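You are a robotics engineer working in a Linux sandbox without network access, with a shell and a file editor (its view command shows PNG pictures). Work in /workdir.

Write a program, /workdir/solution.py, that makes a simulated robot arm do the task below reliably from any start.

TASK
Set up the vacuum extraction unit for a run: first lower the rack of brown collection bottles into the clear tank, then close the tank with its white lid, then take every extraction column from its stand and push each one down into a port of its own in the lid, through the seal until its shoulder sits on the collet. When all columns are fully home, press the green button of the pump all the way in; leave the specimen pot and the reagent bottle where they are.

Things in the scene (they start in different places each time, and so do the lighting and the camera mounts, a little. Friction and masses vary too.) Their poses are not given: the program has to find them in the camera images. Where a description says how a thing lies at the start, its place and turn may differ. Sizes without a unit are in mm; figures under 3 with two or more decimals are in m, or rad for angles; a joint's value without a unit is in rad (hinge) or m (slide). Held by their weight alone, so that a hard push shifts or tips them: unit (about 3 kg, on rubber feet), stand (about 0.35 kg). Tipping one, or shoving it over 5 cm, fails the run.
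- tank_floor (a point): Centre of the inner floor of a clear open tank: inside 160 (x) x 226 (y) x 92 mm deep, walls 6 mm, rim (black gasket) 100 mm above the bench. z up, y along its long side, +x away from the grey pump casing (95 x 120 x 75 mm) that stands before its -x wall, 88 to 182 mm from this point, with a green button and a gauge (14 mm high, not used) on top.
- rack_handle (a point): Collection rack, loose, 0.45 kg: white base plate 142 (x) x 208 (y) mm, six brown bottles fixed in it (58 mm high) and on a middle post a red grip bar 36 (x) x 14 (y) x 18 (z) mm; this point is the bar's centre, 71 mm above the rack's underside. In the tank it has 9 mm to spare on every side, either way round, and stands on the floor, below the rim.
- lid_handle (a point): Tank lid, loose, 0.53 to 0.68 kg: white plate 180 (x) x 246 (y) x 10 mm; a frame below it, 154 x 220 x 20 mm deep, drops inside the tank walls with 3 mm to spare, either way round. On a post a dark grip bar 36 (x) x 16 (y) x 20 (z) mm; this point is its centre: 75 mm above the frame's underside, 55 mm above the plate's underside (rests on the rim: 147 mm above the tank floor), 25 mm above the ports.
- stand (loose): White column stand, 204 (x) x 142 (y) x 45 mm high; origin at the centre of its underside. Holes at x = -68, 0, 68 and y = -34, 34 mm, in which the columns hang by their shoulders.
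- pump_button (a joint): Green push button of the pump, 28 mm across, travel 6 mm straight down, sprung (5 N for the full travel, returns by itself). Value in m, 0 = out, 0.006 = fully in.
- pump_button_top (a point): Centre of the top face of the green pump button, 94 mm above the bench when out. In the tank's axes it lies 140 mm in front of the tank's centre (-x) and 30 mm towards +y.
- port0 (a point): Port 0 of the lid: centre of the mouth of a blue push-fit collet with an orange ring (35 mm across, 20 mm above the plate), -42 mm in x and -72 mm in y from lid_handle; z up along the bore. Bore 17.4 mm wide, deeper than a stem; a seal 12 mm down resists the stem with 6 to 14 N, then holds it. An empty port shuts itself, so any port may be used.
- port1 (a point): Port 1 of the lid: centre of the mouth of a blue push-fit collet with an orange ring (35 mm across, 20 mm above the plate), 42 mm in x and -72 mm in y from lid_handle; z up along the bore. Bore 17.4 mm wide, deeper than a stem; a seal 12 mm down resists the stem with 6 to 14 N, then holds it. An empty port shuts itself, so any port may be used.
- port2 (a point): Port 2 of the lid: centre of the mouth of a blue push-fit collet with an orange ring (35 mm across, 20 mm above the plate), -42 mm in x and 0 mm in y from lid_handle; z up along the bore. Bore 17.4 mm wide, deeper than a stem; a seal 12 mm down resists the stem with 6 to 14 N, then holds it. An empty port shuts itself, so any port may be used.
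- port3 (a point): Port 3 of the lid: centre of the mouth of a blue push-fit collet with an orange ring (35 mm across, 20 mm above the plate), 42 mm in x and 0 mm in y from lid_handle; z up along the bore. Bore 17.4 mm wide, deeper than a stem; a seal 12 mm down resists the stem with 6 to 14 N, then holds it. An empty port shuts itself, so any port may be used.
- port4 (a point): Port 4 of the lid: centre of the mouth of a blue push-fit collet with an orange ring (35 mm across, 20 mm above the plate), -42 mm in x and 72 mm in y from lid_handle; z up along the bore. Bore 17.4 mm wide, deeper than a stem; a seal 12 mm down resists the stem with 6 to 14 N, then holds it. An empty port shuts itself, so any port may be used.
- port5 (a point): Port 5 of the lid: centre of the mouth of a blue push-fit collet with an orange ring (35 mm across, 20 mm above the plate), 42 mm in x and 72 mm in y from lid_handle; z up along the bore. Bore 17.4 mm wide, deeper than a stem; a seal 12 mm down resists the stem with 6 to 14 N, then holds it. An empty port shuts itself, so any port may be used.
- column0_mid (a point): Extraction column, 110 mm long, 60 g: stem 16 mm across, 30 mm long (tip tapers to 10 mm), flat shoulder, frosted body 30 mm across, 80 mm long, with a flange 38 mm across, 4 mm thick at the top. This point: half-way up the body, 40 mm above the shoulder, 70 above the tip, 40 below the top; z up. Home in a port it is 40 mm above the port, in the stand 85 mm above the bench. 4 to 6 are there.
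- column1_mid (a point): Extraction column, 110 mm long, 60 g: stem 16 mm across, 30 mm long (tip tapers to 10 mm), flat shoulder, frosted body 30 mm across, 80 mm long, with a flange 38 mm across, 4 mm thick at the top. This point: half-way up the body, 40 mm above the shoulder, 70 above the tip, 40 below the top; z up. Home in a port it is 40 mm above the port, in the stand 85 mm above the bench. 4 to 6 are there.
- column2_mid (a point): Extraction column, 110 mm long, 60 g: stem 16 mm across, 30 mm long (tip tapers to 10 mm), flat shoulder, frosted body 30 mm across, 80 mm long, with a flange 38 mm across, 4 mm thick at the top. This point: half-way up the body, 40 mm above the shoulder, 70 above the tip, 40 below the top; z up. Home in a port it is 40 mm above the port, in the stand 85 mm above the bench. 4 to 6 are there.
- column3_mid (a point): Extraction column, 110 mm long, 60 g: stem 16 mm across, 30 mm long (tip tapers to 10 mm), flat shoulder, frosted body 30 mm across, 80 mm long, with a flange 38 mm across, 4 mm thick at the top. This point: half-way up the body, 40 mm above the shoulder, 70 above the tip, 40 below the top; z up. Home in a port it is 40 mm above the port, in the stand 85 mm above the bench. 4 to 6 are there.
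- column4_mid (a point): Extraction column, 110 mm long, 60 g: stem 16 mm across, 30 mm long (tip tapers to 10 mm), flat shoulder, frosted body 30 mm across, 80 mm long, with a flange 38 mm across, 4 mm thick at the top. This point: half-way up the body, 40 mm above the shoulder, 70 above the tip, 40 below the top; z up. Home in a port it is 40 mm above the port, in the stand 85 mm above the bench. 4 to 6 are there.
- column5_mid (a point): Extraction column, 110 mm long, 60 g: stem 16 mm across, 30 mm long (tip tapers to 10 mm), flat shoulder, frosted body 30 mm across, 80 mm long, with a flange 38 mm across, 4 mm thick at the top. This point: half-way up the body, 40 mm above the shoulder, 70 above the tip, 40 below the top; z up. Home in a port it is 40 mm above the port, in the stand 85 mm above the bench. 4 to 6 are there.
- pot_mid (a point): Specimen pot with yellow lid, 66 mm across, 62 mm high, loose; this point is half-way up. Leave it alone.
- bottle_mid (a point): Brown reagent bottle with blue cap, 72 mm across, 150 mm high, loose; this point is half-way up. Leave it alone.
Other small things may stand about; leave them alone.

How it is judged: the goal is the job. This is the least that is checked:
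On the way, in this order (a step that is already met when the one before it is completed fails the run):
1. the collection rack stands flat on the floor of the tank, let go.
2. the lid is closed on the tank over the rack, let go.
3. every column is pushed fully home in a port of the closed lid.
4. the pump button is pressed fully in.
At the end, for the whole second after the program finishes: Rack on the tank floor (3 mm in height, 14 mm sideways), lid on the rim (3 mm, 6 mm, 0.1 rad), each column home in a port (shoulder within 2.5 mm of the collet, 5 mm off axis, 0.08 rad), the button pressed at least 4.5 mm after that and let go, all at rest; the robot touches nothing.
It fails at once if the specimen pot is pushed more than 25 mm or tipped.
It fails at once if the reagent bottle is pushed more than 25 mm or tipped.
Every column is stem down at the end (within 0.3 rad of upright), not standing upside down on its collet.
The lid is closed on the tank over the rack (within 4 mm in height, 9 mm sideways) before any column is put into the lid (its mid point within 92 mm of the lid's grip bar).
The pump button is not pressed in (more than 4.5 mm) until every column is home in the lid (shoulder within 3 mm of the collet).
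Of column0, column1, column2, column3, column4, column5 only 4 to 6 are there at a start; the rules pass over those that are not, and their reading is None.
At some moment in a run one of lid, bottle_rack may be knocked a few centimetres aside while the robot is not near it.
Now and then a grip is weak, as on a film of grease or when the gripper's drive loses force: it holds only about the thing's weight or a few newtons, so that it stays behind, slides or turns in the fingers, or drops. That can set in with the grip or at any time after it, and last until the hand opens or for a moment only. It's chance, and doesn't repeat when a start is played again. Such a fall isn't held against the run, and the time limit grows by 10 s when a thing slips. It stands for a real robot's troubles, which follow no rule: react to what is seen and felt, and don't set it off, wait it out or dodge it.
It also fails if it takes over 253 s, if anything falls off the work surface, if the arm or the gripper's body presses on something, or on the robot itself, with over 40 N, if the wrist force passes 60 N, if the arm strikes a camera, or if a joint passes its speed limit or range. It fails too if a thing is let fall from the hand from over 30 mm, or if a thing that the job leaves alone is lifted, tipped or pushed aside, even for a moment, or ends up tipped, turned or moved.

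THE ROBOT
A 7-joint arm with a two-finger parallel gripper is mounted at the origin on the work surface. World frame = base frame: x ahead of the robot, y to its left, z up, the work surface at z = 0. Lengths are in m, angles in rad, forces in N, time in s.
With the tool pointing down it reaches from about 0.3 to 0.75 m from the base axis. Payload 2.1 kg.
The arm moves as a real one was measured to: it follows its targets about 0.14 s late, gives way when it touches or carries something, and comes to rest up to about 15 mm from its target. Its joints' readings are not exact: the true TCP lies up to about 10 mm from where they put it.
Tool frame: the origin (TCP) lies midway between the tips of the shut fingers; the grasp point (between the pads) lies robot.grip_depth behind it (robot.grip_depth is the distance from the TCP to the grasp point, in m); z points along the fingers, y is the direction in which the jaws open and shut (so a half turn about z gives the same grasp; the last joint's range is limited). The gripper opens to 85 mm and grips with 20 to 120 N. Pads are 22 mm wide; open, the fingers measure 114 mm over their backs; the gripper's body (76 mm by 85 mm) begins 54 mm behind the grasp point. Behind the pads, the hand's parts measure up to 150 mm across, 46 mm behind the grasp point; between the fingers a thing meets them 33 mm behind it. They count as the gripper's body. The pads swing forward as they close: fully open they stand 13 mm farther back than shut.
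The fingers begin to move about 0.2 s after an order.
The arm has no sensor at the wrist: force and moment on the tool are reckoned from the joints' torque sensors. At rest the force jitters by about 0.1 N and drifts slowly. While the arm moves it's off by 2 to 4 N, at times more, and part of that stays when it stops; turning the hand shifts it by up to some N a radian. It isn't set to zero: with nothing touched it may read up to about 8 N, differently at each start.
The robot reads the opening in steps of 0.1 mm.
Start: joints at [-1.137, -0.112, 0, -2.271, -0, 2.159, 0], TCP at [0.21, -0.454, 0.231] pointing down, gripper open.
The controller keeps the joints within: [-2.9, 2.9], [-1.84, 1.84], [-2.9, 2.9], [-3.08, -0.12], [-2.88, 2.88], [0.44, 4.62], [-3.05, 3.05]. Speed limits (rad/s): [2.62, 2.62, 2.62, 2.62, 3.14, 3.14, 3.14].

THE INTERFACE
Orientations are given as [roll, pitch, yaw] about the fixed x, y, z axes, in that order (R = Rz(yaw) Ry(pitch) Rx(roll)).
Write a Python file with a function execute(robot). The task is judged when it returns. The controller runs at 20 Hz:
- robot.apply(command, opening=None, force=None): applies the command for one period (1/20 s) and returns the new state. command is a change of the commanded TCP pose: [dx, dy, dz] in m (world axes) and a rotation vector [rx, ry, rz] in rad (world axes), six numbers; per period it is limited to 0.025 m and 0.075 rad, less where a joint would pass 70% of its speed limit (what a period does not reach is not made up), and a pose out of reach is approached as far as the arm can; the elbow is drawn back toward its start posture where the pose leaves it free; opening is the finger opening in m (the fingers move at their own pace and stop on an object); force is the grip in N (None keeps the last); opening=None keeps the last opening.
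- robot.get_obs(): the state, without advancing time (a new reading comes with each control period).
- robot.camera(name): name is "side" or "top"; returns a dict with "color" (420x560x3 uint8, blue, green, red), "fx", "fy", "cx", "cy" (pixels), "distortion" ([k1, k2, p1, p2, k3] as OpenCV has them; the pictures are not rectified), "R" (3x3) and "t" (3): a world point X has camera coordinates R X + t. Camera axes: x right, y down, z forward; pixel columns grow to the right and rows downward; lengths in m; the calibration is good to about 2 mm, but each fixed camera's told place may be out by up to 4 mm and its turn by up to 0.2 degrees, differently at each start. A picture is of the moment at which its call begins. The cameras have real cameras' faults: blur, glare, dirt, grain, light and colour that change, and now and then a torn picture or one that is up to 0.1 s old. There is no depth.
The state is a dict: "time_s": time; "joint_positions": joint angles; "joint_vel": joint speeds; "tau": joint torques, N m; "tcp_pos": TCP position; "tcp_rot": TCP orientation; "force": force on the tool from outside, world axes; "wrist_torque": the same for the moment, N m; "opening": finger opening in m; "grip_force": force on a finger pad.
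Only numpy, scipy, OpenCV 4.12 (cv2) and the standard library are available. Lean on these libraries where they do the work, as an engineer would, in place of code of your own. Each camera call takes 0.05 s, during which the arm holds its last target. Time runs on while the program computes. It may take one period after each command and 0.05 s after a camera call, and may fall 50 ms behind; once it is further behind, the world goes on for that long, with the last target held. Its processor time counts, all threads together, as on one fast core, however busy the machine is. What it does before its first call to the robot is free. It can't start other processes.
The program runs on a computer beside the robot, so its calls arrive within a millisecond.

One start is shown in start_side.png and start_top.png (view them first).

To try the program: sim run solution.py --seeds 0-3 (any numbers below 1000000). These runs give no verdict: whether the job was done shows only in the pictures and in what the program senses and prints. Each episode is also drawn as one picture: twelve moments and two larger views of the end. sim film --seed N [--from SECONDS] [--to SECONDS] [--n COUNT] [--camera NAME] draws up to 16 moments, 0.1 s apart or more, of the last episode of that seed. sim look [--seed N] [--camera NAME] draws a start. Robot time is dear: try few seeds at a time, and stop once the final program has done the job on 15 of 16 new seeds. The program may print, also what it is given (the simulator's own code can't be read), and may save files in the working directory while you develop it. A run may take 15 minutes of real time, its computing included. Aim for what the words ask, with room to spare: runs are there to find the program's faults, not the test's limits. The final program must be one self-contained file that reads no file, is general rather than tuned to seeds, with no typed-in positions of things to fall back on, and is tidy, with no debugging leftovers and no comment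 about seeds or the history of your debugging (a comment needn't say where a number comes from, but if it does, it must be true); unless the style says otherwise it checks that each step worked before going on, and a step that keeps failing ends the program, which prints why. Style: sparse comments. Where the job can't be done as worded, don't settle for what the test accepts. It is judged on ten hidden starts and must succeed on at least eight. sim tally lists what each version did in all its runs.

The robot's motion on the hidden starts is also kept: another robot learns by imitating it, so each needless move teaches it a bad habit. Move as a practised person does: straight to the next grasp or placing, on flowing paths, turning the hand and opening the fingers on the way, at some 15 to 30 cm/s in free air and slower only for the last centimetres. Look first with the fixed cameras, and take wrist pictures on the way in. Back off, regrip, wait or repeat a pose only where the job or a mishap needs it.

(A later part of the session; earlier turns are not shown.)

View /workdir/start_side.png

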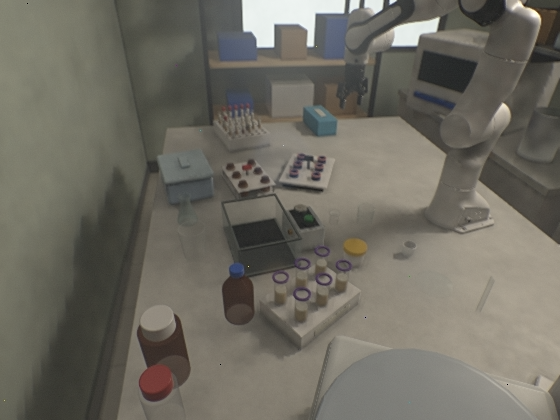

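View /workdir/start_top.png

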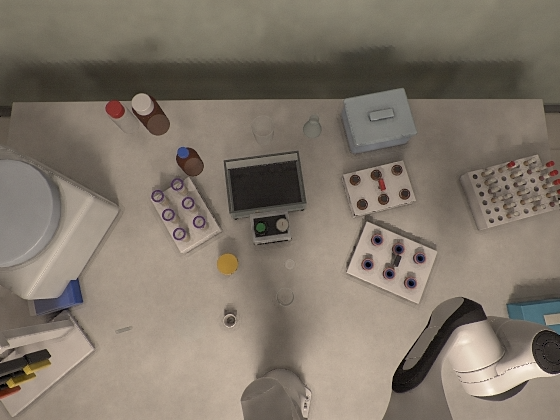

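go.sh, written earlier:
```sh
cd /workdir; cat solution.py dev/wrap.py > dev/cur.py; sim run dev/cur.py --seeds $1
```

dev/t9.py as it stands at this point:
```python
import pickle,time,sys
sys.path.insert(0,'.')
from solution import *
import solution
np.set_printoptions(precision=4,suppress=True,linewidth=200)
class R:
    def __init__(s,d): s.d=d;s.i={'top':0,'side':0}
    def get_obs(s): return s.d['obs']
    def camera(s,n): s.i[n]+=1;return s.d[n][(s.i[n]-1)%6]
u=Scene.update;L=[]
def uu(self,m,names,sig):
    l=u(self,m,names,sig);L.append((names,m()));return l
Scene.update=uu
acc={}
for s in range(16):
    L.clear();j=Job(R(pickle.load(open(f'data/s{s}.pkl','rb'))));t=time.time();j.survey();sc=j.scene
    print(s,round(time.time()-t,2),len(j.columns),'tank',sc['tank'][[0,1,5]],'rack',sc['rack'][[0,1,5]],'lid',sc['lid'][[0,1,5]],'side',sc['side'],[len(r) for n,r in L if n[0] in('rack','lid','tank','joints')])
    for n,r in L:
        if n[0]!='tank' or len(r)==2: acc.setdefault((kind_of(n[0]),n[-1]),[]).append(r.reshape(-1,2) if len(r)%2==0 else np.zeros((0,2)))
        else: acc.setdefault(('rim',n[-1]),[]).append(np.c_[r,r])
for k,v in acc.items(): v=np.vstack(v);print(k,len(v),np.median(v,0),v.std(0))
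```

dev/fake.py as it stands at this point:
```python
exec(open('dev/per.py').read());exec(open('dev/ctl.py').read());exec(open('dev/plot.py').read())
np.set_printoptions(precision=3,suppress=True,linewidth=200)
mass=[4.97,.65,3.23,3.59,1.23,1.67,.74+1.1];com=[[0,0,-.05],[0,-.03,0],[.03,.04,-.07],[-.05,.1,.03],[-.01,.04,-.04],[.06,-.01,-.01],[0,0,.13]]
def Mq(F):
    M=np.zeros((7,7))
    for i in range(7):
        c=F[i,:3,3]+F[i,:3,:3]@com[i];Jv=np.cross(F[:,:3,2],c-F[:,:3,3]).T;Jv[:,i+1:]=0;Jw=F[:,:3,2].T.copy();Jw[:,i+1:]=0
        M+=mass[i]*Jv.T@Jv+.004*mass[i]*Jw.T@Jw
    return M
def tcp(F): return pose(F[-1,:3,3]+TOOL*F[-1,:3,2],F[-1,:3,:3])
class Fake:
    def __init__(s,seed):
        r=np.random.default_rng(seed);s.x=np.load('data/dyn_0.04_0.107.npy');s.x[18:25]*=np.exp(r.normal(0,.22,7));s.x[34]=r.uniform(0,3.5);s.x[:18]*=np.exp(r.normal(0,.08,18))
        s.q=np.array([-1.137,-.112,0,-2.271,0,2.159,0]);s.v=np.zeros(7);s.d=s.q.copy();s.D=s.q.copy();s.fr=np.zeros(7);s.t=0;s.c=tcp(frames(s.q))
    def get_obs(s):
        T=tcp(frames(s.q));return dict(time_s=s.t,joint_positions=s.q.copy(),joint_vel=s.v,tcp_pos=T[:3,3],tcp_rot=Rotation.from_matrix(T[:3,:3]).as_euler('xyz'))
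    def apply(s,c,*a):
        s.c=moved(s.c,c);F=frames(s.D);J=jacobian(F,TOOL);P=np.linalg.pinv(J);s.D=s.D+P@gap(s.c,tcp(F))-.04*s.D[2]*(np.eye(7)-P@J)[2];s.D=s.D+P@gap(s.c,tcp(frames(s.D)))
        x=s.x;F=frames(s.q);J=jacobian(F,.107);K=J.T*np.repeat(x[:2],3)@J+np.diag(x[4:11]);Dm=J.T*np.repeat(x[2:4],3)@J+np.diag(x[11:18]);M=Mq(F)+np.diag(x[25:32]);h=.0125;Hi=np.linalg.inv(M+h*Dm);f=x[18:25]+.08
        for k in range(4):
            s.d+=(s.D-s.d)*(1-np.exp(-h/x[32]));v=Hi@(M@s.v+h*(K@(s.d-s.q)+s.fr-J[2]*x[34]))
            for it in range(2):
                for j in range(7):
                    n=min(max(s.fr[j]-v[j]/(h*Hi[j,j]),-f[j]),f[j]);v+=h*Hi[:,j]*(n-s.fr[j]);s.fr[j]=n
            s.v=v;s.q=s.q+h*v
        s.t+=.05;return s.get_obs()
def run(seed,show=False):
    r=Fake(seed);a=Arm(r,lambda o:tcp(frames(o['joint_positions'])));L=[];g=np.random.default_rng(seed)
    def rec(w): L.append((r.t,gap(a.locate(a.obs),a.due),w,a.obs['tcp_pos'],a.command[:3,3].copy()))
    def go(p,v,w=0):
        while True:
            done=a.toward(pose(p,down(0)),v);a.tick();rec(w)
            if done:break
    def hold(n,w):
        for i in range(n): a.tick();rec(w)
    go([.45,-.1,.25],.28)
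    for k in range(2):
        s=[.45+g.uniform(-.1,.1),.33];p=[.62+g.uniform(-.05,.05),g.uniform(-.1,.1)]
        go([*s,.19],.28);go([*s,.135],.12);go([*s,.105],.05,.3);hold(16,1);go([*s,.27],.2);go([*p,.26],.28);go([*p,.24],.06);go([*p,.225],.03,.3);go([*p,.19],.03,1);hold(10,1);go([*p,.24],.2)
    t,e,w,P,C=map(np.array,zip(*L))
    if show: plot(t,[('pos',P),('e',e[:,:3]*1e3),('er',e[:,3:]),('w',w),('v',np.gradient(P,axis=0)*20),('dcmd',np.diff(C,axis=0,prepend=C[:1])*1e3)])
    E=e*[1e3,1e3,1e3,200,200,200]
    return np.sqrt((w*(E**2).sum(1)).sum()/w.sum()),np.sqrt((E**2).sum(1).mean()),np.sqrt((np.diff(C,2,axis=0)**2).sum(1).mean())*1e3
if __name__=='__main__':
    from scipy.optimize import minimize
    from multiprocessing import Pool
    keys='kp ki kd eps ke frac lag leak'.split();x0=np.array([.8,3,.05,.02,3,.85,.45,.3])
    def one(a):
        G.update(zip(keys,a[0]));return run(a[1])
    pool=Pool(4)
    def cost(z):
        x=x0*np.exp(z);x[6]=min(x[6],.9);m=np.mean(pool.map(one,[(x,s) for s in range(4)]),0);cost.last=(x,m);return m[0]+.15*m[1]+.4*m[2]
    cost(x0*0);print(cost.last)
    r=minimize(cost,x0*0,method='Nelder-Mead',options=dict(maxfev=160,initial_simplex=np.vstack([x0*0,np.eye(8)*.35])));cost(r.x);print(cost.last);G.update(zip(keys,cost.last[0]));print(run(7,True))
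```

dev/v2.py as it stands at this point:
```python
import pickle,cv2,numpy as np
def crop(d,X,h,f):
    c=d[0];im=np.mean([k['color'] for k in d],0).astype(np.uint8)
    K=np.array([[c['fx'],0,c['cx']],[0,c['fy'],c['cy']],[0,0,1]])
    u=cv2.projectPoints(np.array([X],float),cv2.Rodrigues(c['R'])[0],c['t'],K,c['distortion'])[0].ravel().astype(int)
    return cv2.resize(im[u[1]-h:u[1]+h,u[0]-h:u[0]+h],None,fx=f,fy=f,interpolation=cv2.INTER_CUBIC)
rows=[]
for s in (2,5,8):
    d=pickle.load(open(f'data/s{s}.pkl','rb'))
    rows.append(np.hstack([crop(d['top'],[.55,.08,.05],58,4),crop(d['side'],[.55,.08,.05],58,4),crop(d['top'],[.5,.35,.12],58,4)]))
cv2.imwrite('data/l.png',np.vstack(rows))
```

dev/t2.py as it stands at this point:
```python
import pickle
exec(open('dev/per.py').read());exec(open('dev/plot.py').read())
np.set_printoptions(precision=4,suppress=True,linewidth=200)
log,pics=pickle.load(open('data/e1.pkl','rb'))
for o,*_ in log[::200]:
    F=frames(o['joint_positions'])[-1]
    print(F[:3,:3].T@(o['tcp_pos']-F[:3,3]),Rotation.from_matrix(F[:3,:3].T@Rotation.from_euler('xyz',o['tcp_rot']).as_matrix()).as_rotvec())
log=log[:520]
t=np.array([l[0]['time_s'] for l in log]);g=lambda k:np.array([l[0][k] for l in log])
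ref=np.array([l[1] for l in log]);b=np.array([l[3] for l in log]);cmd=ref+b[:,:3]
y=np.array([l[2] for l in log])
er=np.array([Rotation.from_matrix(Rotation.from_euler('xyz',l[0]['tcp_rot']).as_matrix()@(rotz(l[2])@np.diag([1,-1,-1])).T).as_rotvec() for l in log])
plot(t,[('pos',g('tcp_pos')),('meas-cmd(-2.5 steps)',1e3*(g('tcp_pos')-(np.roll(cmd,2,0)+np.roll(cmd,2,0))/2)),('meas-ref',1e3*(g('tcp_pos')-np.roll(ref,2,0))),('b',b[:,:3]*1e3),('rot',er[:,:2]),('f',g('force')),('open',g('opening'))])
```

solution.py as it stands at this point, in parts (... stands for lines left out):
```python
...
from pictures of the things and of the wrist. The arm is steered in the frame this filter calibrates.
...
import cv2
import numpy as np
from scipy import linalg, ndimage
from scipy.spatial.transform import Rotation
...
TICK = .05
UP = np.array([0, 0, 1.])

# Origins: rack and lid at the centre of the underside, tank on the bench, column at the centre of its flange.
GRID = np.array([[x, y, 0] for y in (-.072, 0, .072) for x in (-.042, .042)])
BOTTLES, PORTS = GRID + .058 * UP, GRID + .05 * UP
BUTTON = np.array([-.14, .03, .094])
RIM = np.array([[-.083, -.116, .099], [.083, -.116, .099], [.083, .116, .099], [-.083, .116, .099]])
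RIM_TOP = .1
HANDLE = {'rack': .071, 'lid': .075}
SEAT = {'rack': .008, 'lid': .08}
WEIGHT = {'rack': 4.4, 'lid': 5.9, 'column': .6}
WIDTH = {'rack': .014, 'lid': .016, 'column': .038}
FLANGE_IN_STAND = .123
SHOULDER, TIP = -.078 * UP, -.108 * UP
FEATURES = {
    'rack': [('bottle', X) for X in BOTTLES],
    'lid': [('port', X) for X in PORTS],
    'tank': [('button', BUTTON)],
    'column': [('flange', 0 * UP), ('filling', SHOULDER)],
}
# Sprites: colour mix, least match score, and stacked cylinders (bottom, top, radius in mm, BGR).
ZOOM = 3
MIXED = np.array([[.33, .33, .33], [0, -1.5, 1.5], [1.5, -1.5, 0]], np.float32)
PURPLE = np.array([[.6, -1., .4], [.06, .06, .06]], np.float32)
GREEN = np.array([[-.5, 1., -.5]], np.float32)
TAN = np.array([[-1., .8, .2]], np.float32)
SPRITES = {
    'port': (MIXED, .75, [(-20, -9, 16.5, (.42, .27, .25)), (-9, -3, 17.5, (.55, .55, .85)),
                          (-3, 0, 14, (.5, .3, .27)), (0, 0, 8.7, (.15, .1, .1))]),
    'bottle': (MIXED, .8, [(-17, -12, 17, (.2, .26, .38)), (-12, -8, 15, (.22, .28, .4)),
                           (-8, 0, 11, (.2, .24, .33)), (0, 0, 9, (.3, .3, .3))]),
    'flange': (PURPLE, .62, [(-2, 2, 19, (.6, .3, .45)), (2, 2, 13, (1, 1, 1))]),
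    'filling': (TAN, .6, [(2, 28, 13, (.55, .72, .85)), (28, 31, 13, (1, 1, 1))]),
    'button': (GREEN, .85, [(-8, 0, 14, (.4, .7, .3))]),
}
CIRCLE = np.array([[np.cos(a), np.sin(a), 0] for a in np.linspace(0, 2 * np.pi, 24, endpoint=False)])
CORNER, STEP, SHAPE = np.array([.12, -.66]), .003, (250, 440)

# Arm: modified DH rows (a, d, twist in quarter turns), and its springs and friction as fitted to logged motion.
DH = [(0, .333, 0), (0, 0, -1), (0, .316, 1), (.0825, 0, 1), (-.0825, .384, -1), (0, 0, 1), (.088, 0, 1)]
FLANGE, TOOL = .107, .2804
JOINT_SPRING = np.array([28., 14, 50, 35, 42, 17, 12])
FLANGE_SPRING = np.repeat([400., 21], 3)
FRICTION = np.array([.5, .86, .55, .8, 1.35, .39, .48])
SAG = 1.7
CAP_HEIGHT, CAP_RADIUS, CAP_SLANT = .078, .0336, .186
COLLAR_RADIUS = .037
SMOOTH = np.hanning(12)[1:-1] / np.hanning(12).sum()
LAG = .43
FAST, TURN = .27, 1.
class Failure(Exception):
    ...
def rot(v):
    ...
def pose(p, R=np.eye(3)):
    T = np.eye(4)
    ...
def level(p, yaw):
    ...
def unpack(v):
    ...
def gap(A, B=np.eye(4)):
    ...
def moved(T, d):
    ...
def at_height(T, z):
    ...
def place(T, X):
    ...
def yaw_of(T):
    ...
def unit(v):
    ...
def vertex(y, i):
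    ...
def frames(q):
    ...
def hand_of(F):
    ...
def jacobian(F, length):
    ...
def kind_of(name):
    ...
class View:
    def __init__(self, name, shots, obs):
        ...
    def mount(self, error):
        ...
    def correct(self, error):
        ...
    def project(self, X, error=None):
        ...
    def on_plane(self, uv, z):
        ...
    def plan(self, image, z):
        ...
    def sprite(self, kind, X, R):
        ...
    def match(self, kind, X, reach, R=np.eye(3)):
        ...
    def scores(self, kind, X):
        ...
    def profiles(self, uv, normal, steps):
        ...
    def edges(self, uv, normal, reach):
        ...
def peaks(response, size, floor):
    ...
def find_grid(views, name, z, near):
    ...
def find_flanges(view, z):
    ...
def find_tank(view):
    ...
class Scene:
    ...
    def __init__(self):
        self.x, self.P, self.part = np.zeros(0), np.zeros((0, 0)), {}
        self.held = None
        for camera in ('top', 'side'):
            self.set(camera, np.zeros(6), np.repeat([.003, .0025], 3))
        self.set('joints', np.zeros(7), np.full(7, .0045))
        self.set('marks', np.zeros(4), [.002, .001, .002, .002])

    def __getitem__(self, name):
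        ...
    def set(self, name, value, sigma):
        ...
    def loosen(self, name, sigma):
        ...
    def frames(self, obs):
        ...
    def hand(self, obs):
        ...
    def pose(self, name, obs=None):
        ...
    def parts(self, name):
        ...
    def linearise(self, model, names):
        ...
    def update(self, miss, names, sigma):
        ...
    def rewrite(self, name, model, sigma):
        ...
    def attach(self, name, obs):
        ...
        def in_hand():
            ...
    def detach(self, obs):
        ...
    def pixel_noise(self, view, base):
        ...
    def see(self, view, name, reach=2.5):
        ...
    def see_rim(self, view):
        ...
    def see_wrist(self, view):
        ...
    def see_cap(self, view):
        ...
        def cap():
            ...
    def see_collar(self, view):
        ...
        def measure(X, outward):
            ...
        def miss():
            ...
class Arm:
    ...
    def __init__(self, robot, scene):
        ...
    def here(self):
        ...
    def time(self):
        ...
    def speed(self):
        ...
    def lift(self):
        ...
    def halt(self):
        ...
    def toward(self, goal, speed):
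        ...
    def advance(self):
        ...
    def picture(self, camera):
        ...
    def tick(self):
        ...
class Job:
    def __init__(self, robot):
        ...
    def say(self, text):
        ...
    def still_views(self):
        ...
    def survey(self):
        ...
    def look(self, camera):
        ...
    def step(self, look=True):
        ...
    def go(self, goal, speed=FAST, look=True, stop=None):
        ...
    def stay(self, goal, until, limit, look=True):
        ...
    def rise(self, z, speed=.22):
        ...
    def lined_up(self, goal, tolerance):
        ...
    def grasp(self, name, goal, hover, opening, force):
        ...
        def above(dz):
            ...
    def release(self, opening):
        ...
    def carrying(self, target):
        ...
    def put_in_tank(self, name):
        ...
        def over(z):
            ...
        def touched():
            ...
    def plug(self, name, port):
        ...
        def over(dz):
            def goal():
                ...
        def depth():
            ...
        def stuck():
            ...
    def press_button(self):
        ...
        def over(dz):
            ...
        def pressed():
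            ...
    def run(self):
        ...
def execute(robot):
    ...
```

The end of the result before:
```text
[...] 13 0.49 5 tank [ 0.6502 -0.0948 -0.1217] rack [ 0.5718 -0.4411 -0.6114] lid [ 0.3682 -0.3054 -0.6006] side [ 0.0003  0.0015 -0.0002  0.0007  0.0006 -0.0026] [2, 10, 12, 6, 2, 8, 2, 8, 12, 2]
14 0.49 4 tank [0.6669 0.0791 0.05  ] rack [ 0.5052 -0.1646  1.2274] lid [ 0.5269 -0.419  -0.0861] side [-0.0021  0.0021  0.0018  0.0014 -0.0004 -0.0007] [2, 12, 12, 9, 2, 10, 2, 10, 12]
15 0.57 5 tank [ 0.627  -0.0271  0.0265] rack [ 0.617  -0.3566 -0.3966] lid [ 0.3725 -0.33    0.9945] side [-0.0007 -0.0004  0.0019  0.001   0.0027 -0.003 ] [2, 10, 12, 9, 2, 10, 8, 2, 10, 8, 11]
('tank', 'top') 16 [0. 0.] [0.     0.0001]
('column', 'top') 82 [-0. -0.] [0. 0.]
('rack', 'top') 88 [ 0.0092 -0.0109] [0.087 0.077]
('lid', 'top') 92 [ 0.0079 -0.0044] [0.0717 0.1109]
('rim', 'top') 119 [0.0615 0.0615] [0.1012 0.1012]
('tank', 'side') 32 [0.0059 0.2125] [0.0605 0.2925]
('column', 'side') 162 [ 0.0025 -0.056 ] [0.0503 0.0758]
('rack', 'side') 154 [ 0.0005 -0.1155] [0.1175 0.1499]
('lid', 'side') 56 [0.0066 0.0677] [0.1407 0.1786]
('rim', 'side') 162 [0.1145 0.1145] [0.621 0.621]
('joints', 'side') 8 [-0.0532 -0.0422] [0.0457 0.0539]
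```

```bash
cd /workdir; cat > dev/t10.py <<'E'
exec(open('dev/t9.py').read().split('u=Scene.update')[0])
from scipy.optimize import minimize
D=[]
for s in range(16):
    j=Job(R(pickle.load(open(f'data/s{s}.pkl','rb'))));j.survey();D.append((j.scene,j.still_views(),j.columns))
def sc(kind,names,cams,k=0):
    out=[]
    for S,V,C in D:
        for v in V:
            if v.name in cams:
                for n in (C if names is None else names):
                    for kk,X in FEATURES[kind_of(n)]:
                        if kk==kind: out.append(v.match(kind,place(S.pose(n),X),2)[1])
    return np.array(out)
which=sys.argv[1]
def port(x): return [(-20,x[0],x[1],tuple(x[6:9]/20)),(x[0],x[2],17.5,tuple(x[9:12]/20)),(x[2],0,x[3],tuple(x[12:15]/20)),(0,0,x[4],(x[5]/20,x[5]/30,x[5]/30))]
def bottle(x): return [(x[0],x[1],x[2],tuple(x[7:10]/20)),(x[1],x[3],x[4],tuple(x[7:10]/20)),(x[3],0,x[5],tuple(x[10:13]/20)),(0,0,x[6],(x[13]/20,)*3)]
def fill(x): return [(x[0],x[1],x[2],(.55,.72,.85)),(x[1],x[1]+x[3],x[2],(1,1,1))]
def fl(x): return [(-x[2],x[2],x[0],(.6,.3,.45)),(-x[2]*0,x[2]*0,x[1],(1,1,1))]
f,x0,names,cams={'port':(port,[-9,16.5,-3,14,8.7,3,8.4,5.4,5,11,11,17,10,6,5.4],['lid'],('top','side')),'bottle':(bottle,[-17,-12,17,-8,15,11,9,4,5,7.6,4,5,6.6,6],['rack'],('top','side')),'filling':(fill,[2,28,13,3],None,('side',)),'flange':(fl,[19,13,2],None,('top','side'))}[which]
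def cost(x):
    SPRITES[which]=SPRITES[which][:2]+(f(x),);s=sc(which,names,cams);return -s.clip(.6).mean()
for c in cams: print(which,c,np.percentile(sc(which,names,(c,)),[10,25,50,75,90]))
x0=np.array(x0,float);r=minimize(cost,x0,method='Nelder-Mead',options=dict(maxfev=500 if len(x0)>5 else 100,adaptive=True,initial_simplex=np.vstack([x0,x0+np.eye(len(x0))*1.5])));cost(r.x)
print(which,[[np.round(a,2).tolist() for a in l] for l in f(r.x)])
for c in cams: print(which,c,np.percentile(sc(which,names,(c,)),[10,25,50,75,90]))
E
export OMP_NUM_THREADS=1 OPENBLAS_NUM_THREADS=1; for k in port bottle filling flange; do python3 dev/t10.py $k > data/o_$k.txt 2>&1 & done; wait; cat data/o_*.txt
```

```text
bottle top [0.8111 0.9164 0.9475 0.9593 0.9686]
bottle side [0.7035 0.8255 0.8984 0.9435 0.9622]
bottle [[-14.99, -12.26, 16.74, [0.22, 0.28, 0.37]], [-12.26, -7.8, 15.08, [0.22, 0.28, 0.37]], [-7.8, 0, 9.78, [0.17, 0.24, 0.36]], [0, 0, 9.06, [0.31, 0.31, 0.31]]]
bottle top [0.8139 0.9215 0.9462 0.9559 0.9638]
bottle side [0.7135 0.853  0.9232 0.9581 0.9729]
filling side [0. 0. 0. 0. 0.]
filling [[1.84, 34.62, 9.97, [0.55, 0.72, 0.85]], [34.62, 34.63, 9.97, [1, 1, 1]]]
filling side [0.     0.     0.8603 0.9319 0.9479]
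flange top [0.7833 0.8096 0.8437 0.879  0.8886]
flange side [0.7722 0.823  0.8515 0.8755 0.8908]
flange [[-1.31, 1.31, 19.35, [0.6, 0.3, 0.45]], [-0.0, 0.0, 10.83, [1, 1, 1]]]
flange top [0.8133 0.8384 0.8763 0.9091 0.9218]
flange side [0.8461 0.8837 0.9067 0.932  0.9493]
port top [0.7877 0.8352 0.888  0.9142 0.9273]
port side [0.5806 0.6197 0.7244 0.7735 0.8388]
port [[-20, -5.39, 15.96, [0.28, 0.19, 0.18]], [-5.39, -3.11, 17.5, [0.63, 0.62, 0.8]], [-3.11, 0, 12.15, [0.56, 0.39, 0.4]], [0, 0, 7.04, [0.16, 0.1, 0.1]]]
port top [0.7958 0.8493 0.9004 0.9189 0.9336]
port side [0.6402 0.6874 0.7896 0.8393 0.9109]
```

```bash
cd /workdir; cat > dev/t11.py <<'E'
exec(open('dev/t9.py').read().split('u=Scene.update')[0])
A={k:[] for k in ('col','port','portt','bot')}
def patch(v,X,size=(.06,.1),f=4000):
    u=v.project(X)[0];r=unit(np.cross(UP,v.eye-X)) if v.name=='side' else np.array([0,-1.,0]);up=unit(np.cross(v.eye-X,r));
    a=(v.project(X+r*.01)[0]-u)/.01/f;b=-(v.project(X+up*.01)[0]-u)/.01/f;W,H=int(size[0]*f),int(size[1]*f)
    return cv2.warpAffine(v.image,np.c_[a,b,u-a*W/2-b*H/2],(W,H),flags=cv2.INTER_CUBIC|cv2.WARP_INVERSE_MAP),unit(v.eye-X)[2]
el={k:[] for k in A}
for s in range(16):
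    j=Job(R(pickle.load(open(f'data/s{s}.pkl','rb'))));j.survey();S=j.scene;t,v=j.still_views()
    def add(k,v,X): p,e=patch(v,X,(.06,.14));A[k].append(p);el[k].append(e)
    for c in j.columns: add('col',v,S[c][:3]+SHOULDER+.02*UP)
    for X in place(S.pose('lid'),PORTS): add('port',v,X);add('portt',t,X)
    for X in place(S.pose('rack'),BOTTLES): add('bot',v,X)
ims=[]
for k in A:
    im=(np.median(A[k],0)*200).clip(0,255).astype(np.uint8);print(k,np.mean(el[k]))
    for y in range(0,560,40): cv2.line(im,(0,y),(12,y),(0,0,255))
    for x in range(0,240,40): cv2.line(im,(x,0),(x,12),(0,0,255))
    cv2.circle(im,(120,280),2,(0,255,0),-1);ims.append(im)
cv2.imwrite('data/l.png',np.hstack(ims))
E
python3 dev/t11.py
```

View /workdir/data/l.png

```text
col 0.7190936565592099
port 0.47485956167873783
portt 0.9531375834068473
bot 0.4695029023598661
```

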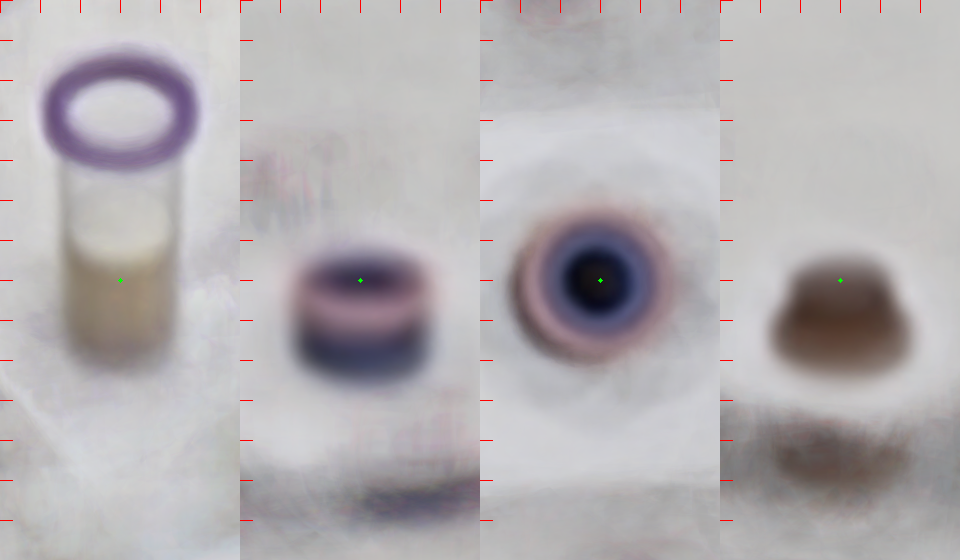

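```bash
cd /workdir; python3 - <<'E'
import re
s=open('solution.py').read()
a=s.index("    'port': (MIXED");b=s.index("    'button': (GREEN")
s=s[:a]+"""    'port': (MIXED, .7, [(-20, -6, 16, (.3, .2, .19)), (-6, -2, 17.3, (.6, .58, .78)),
                         (-2, 0, 12.3, (.52, .36, .37)), (0, 0, 7.3, (.16, .1, .1))]),
    'bottle': (MIXED, .82, [(-15, -12, 16.8, (.22, .28, .37)), (-12, -8, 15, (.22, .28, .37)),
                            (-8, 0, 10, (.17, .24, .36)), (0, 0, 9, (.31, .31, .31))]),
    'flange': (PURPLE, .68, [(-1.3, 1.3, 19.2, (.6, .3, .45)), (0, 0, 11.5, (1, 1, 1))]),
    'filling': (TAN, .7, [(3, 37, 12, (.55, .72, .85)), (37, 37, 12, (1, 1, 1))]),
"""+s[b:]
open('solution.py','w').write(s)
E
cat > dev/t12.py <<'E'
exec(open('dev/t9.py').read().split('u=Scene.update')[0])
from scipy.optimize import least_squares
D=[];fill=[];scs={}
for s in range(16):
    j=Job(R(pickle.load(open(f'data/s{s}.pkl','rb'))));j.survey();S=j.scene;V=j.still_views();ob=[]
    names=['tank','rack','lid']+j.columns
    for ci,v in enumerate(V):
        for ni,n in enumerate(names):
            for k,X in FEATURES[kind_of(n)]:
                if k=='filling' and ci==0: continue
                uv,q=v.match(k,place(S.pose(n),X),3);scs.setdefault((k,ci),[]).append(q)
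                if q>SPRITES[k][1]:
                    g=['port','bottle','flange','filling','button'].index(k)
                    ob+=[(ci,ni,g,*X,1,0,uv[0]),(ci,ni,g,*X,0,1,uv[1])]
        def cap(miss,names,sig):
            c=dict(zip(miss.__code__.co_freevars,[x.cell_contents for x in miss.__closure__]))
            for X,n,u in zip(c['points'],c['normals'],c['seen']): ob.append((ci,0,5,*X,*n,n@u))
        S.update=cap;S.see_rim(v)
    D.append((V,np.array(ob),np.array([S[n][[0,1,5]] for n in names]),np.array([0,0,0]+[.123]*len(j.columns))))
for k in scs: print(k,np.percentile(scs[k],[10,25,50,75]))
def one(d,g,x):
    V,ob,P0,Z=d;P=P0+x[12:].reshape(-1,3);ci,ni,k=ob[:,:3].T.astype(int);X=ob[:,3:6].copy()
    X[:,2]+=g[k]*1e-3*((ci==1)|(k==5));X[k==5,:2]+=np.sign(X[k==5,:2])*g[6:8]*1e-3*(abs(X[k==5,:2])>[.082,.115])
    c,s=np.cos(P[ni,2]),np.sin(P[ni,2]);W=np.c_[P[ni,0]+c*X[:,0]-s*X[:,1],P[ni,1]+s*X[:,0]+c*X[:,1],X[:,2]+Z[ni]]
    uv=np.zeros((len(ob),2))
    for i in (0,1):
        u=V[i].project(W[ci==i],x[6*i:6*i+6]);uv[ci==i]=u+(u-[283,210])*g[8+i]*1e-3+g[10+2*i:12+2*i]
    return np.r_[((uv*ob[:,6:8]).sum(1)-ob[:,8])/.15,x[:12]/np.tile(np.repeat([.0023,.002],3),2)]
ns=[12+d[2].size for d in D];cut=np.cumsum([14]+ns)
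def res(z): return np.concatenate([one(d,z[:14],z[a:b]) for d,a,b in zip(D,cut,cut[1:])]+[z[:14]/np.r_[np.ones(8)*3,2,2,.5,.5,.5,.5]])
import scipy.sparse as sp
rows=[len(d[1])+12 for d in D];Sp=sp.hstack([np.ones((sum(rows)+14,14)),sp.vstack([sp.block_diag([np.ones((r,n)) for r,n in zip(rows,ns)]),np.zeros((14,sum(ns)))])])
from scipy.optimize._numdiff import approx_derivative,group_columns
gr=group_columns(Sp)
r=least_squares(res,np.zeros(cut[-1]),lambda z:approx_derivative(res,z,sparsity=(Sp,gr),abs_step=1e-6).toarray(),loss='soft_l1',x_scale='jac',max_nfev=25)
print('z port bottle flange filling button rim',r.x[:6],'rim xy',r.x[6:8],'f',r.x[8:10],'c',r.x[10:14])
E=np.array([r.x[a:a+12] for a in cut[:-1]]);print(E.mean(0),'\n',E.std(0))
al=np.vstack([np.c_[d[1],one(d,r.x[:14],r.x[a:b])[:-12]*.15] for d,a,b in zip(D,cut,cut[1:])])
for ci in(0,1):
    for k in range(6):
        m=al[(al[:,0]==ci)&(al[:,2]==k)]
        if len(m):print(ci,k,len(m),np.percentile(m[:,-1],[5,25,50,75,95]))
m=al[(al[:,2]==5)]
for ci in(0,1):
  for key in sorted(set(map(tuple,m[:,3:5].round(3)))):
    e=m[(m[:,0]==ci)&(m[:,3:5].round(3)==key).all(1),-1]
    if len(e):print(ci,np.array(key),len(e),e.mean().round(2),e.std().round(2))
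E
python3 dev/t12.py
```

```text
('button', 0) [0.968  0.9701 0.9727 0.9762]
('bottle', 0) [0.8159 0.9219 0.9461 0.9564]
('port', 0) [0.7945 0.8464 0.8987 0.9183]
('flange', 0) [0.8115 0.8358 0.8754 0.9087]
('button', 1) [0.9529 0.9568 0.963  0.9687]
('bottle', 1) [0.7144 0.853  0.92   0.9572]
('port', 1) [0.6259 0.6805 0.7873 0.8345]
('flange', 1) [0.8406 0.8798 0.9055 0.9276]
('filling', 1) [0.     0.61   0.8342 0.935 ]
z port bottle flange filling button rim [-2.2253 -3.662  -0.23    1.7084  1.9606 -4.7463] rim xy [0.0425 0.4467] f [ 1.9568 -2.1953] c [ 1.9312 -0.1255 -0.7024 -1.0505]
[-0.      0.0001 -0.0003  0.     -0.0006  0.0006  0.     -0.0001  0.0011  0.0012 -0.0004  0.0007] 
 [0.0009 0.001  0.0011 0.001  0.0012 0.0017 0.0009 0.001  0.0013 0.0016 0.0012 0.0021]
0 0 192 [-0.1715 -0.0452  0.0001  0.0477  0.18  ]
0 1 170 [-0.1476 -0.0625 -0.0125  0.0453  0.1406]
0 2 164 [-0.106  -0.0518 -0.0008  0.0379  0.1052]
0 4 32 [-0.0826 -0.0187  0.0352  0.1697  0.3164]
0 5 120 [-0.1162 -0.0505  0.001   0.0813  0.1793]
1 0 128 [-0.3955 -0.1194  0.0103  0.0716  0.2597]
1 1 152 [-0.181  -0.059   0.0058  0.0981  0.2459]
1 2 160 [-0.1903 -0.094  -0.0346  0.0292  0.1022]
1 3 116 [-0.2462 -0.0541  0.1317  0.3093  1.2567]
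1 4 32 [-0.3302 -0.1292 -0.0443  0.0708  0.3231]
1 5 169 [-0.2641 -0.1136 -0.0323  0.0758  0.2493]
0 [-0.055 -0.116] 3 0.06 0.06
0 [-0.055  0.116] 9 0.11 0.09
0 [-0.018 -0.116] 3 0.01 0.02
0 [-0.018  0.116] 8 0.09 0.05
0 [ 0.018 -0.116] 4 0.09 0.08
0 [0.018 0.116] 8 0.02 0.04
0 [ 0.055 -0.116] 8 0.05 0.12
0 [0.055 0.116] 13 0.05 0.12
0 [ 0.083 -0.077] 16 -0.05 0.09
0 [ 0.083 -0.026] 16 -0.04 0.05
0 [0.083 0.026] 16 -0.01 0.08
0 [0.083 0.077] 16 -0.02 0.11
1 [-0.083 -0.077] 14 -0.01 0.12
1 [-0.083 -0.026] 16 -0.04 0.09
1 [-0.083  0.026] 10 0.11 0.21
1 [-0.083  0.077] 5 0.06 0.2
1 [-0.055 -0.116] 12 -0.09 0.15
1 [-0.055  0.116] 12 0.09 0.09
1 [-0.018 -0.116] 12 -0.04 0.16
1 [-0.018  0.116] 7 -0.13 0.11
1 [ 0.018 -0.116] 10 -0.37 0.83
1 [0.018 0.116] 14 -0.12 0.11
1 [ 0.055 -0.116] 11 0.03 0.22
1 [0.055 0.116] 13 -0.13 0.11
1 [ 0.083 -0.077] 13 0.03 0.06
1 [ 0.083 -0.026] 16 0.07 0.08
1 [0.083 0.026] 2 0.17 0.04
1 [0.083 0.077] 2 0.18 0.08
```

```bash
cd /workdir; sed -i 's/2,2,.5,.5,.5,.5\]/eval(sys.argv[1])]/; s/^print(.z port/print(r.cost);print('"'"'z port/' dev/t12.py; export OMP_NUM_THREADS=1 OPENBLAS_NUM_THREADS=1; i=0; for a in ".01,.01,.001,.001,.001,.001" "10,10,.001,.001,.001,.001" "10,10,.001,.001,5,5" "10,10,5,5,5,5"; do i=$((i+1)); python3 dev/t12.py $a | sed -n 10,13p > data/p$i.txt & done; wait; cat data/p?.txt
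```

```text
580.4329092210705
z port bottle flange filling button rim [-1.5958 -3.014  -0.4308  1.5185  2.2227 -4.4867] rim xy [0.0902 0.6665] f [ 0.0003 -0.0001] c [ 0. -0. -0. -0.]
[ 0.0001  0.0005 -0.0014  0.0002  0.0007  0.0012 -0.0001 -0.0005  0.0013  0.0022 -0.0013  0.0007] 
 [0.0009 0.001  0.0012 0.0009 0.0012 0.0017 0.0009 0.001  0.0013 0.0016 0.0012 0.0021]
577.4830700485936
z port bottle flange filling button rim [-1.7118 -3.1243 -0.6346  1.3167  2.0686 -4.6297] rim xy [0.0578 0.6207] f [ 1.7377 -0.0892] c [ 0. -0. -0. -0.]
[ 0.      0.0007 -0.0001  0.0001  0.0006  0.0014 -0.     -0.0007  0.001   0.0023 -0.0012  0.0007] 
 [0.0009 0.001  0.0012 0.001  0.0012 0.0018 0.0009 0.001  0.0013 0.0017 0.0012 0.0021]
570.1371277313082
z port bottle flange filling button rim [-2.4945 -3.9142 -0.8538  1.0798  1.5904 -5.1346] rim xy [0.097  0.5551] f [1.9223 0.2218] c [ 0.     -0.     -0.7099 -0.9754]
[-0.0003  0.001  -0.0002  0.0004  0.0005  0.0008  0.0003 -0.001   0.0019  0.0007 -0.0001  0.0006] 
 [0.0009 0.0011 0.0011 0.001  0.0011 0.0017 0.0009 0.0011 0.0013 0.0016 0.0011 0.0021]
557.5524167958778
z port bottle flange filling button rim [-2.282  -3.7225  0.0662  1.9931  2.035  -4.6644] rim xy [0.0273 0.3675] f [ 2.2659 -3.683 ] c [ 2.8329 -0.0656 -0.8418 -1.3793]
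[-0.     -0.0001 -0.0002 -0.     -0.001   0.0004  0.      0.0001  0.0008  0.001  -0.0002  0.0008] 
 [0.0009 0.001  0.0011 0.001  0.0013 0.0016 0.0009 0.001  0.0013 0.0016 0.0012 0.0021]
```

```bash
cd /workdir; python3 - <<'E'
s=open('solution.py').read()
s=s.replace("RIM = np.array([[-.083, -.116, .099], [.083, -.116, .099], [.083, .116, .099], [-.083, .116, .099]])","RIM = np.array([[x * .083, y * .1163, .095] for x, y in ((-1, -1), (1, -1), (1, 1), (-1, 1))])")
a=s.index("    'port': (MIXED");b=s.index("}\nCIRCLE")
s=s[:a]+"""    'port': (MIXED, .7, [(-21, -7, 16, (.3, .2, .19)), (-7, -3, 17.3, (.6, .58, .78)),
                         (-3, -1, 12.3, (.52, .36, .37)), (-1, -1, 7.3, (.16, .1, .1))]),
    'bottle': (MIXED, .82, [(-17.5, -14.5, 16.8, (.22, .28, .37)), (-14.5, -10.5, 15, (.22, .28, .37)),
                            (-10.5, -2.5, 10, (.17, .24, .36)), (-2.5, -2.5, 9, (.31, .31, .31))]),
    'flange': (PURPLE, .68, [(-1.3, 1.3, 19.2, (.6, .3, .45)), (0, 0, 11.5, (1, 1, 1))]),
    'filling': (TAN, .7, [(5, 39, 12, (.55, .72, .85)), (39, 39, 12, (1, 1, 1))]),
    'button': (GREEN, .85, [(-4, 0, 14, (.4, .7, .3))]),
"""+s[b:]
s=s.replace("np.repeat([.003, .0025], 3)","np.repeat([.0025, .003], 3)")
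open('solution.py','w').write(s)
E
time bash dev/go.sh 1
```

```text
seed 1: ran (24.67 s, 0.27 s of it while the program computed)
  peaks (forces smoothed over 0.04 s; joint_speed as a share of its limit): {'wrist_N': 24.7, 'joint_speed': 0.48}
  printed:
       3.2 s  grip rack 0.0124 90.5 [ 0.0001  0.0012 -0.0015  0.0021  0.0016  0.0012]
       6.6 s  aligned True [-0.0019  0.0002 -0.0156 -0.0016  0.0016  0.0024] inhand [ 0.003   0.0001 -0.0566 -0.0007 -0.      0.0001]
       8.3 s  down 0.0009 8.7 [-0.0005  0.0003 -0.0009  0.0015  0.0011  0.0003]
      12.0 s  grip lid 0.0143 88.3 [-0.0004  0.0007 -0.0007  0.0019 -0.0003  0.0006]
      14.4 s  aligned True [-0.0003  0.0007 -0.0162 -0.0034 -0.001   0.0006] inhand [ 0.0003  0.0001 -0.061  -0.0011  0.0028  0.0001]
      15.5 s  down 0.0031 8.7 [ 0.0002  0.     -0.0031 -0.0003  0.0003 -0.0005]
      19.2 s  grip column0 0.0348 37.6 [-0.0009  0.0001 -0.0003 -0.0009  0.0003  0.0008]
      22.2 s  aligned True [ 0.0005  0.0002 -0.0127  0.0022 -0.0003  0.0011] inhand [-0.0011 -0.      0.0164 -0.      0.0002  0.    ]
      23.4 s  depth 0.0167 21.2 [-0.0031 -0.0008 -0.0133 -0.0018  0.0141 -0.0004] 0.0342
      23.4 s  stopped: not home
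    joints [ 0.0069  0.0018  0.002  -0.0046  0.0037 -0.0007 -0.0002] marks [-0.0022  0.0001 -0.0033 -0.0039]
    key 0.01900
seed 1 drawn, picture: /workdir/pics/film_18_1.png
1 run

real	1m49.186s
user	0m0.060s
sys	0m0.012s
```

```bash
cd /workdir; cat > dev/pl.py <<'E'
import pickle,sys
sys.path.insert(0,'.')
from solution import *
exec(open('dev/plot.py').read())
D=pickle.load(open(f'data/run_{sys.argv[1]}.pkl','rb'));T=[k for k in D['ticks'] if float(sys.argv[2])<=k[0]['time_s']<=float(sys.argv[3])]
g=lambda k:np.array([l[0][k] for l in T]);t=g('time_s');e=np.array([gap(l[3],l[2]) for l in T]);P=np.array([l[3][:3,3] for l in T])
plot(t,[('z',P[:,2]),('v',np.gradient(P,t,axis=0)),('err',e[:,:3].clip(-.01,.01)*1e3),('rot',e[:,3:]),('F',g('force')),('open,grip/1000',np.c_[g('opening'),g('grip_force')/1e3]),('trim',np.array([l[4][:3] for l in T])*1e3)])
E
cat > dev/sh.py <<'E'
import pickle,sys
sys.path.insert(0,'.')
from solution import *
D=pickle.load(open(f'data/run_{sys.argv[1]}.pkl','rb'));cam=sys.argv[2];h=int(sys.argv[5]) if len(sys.argv)>5 else 45
L=[p for p in D['pics'] if p[0]==cam and float(sys.argv[3])<=p[1]['time_s']<=float(sys.argv[4])]
L=[L[i] for i in sorted(set(np.linspace(0,len(L)-1,12).astype(int)))];out=[];f=180/h
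for n,o,c,x,part,held in L:
    S=Scene();S.x,S.part,S.held=x,part,held;v=View(n,[c],o);v.correct(S[n]);u=v.project(S.hand(o)[:3,3]-.03*UP)[0]
    im=cv2.warpAffine(c['color'],np.array([[1/f,0,u[0]-h],[0,1/f,u[1]-h]]),(360,360),flags=cv2.INTER_CUBIC|cv2.WARP_INVERSE_MAP)
    pts=[S.hand(o)[:3,3]]
    for k in part:
        if kind_of(k) in FEATURES: pts+=[place(S.pose(k,o),X) for _,X in FEATURES[kind_of(k)]]
    if held and kind_of(held)=='column': pts.append(place(S.pose(held,o),TIP))
    for p in (v.project(np.array(pts))-u+h)*f: cv2.circle(im,tuple(np.round(p).astype(int)),1,(0,255,0),-1)
    cv2.putText(im,'%.2f %s'%(o['time_s'],held),(5,15),0,.5,(0,0,255),1);out.append(im)
while len(out)%4: out.append(out[0]*0)
cv2.imwrite('data/m.png',np.vstack([np.hstack(out[i:i+4]) for i in range(0,len(out),4)]))
E
python3 dev/pl.py 0.01900 0 30; python3 dev/sh.py 0.01900 side 13.5 30
```

View /workdir/data/l.png

View /workdir/data/m.png

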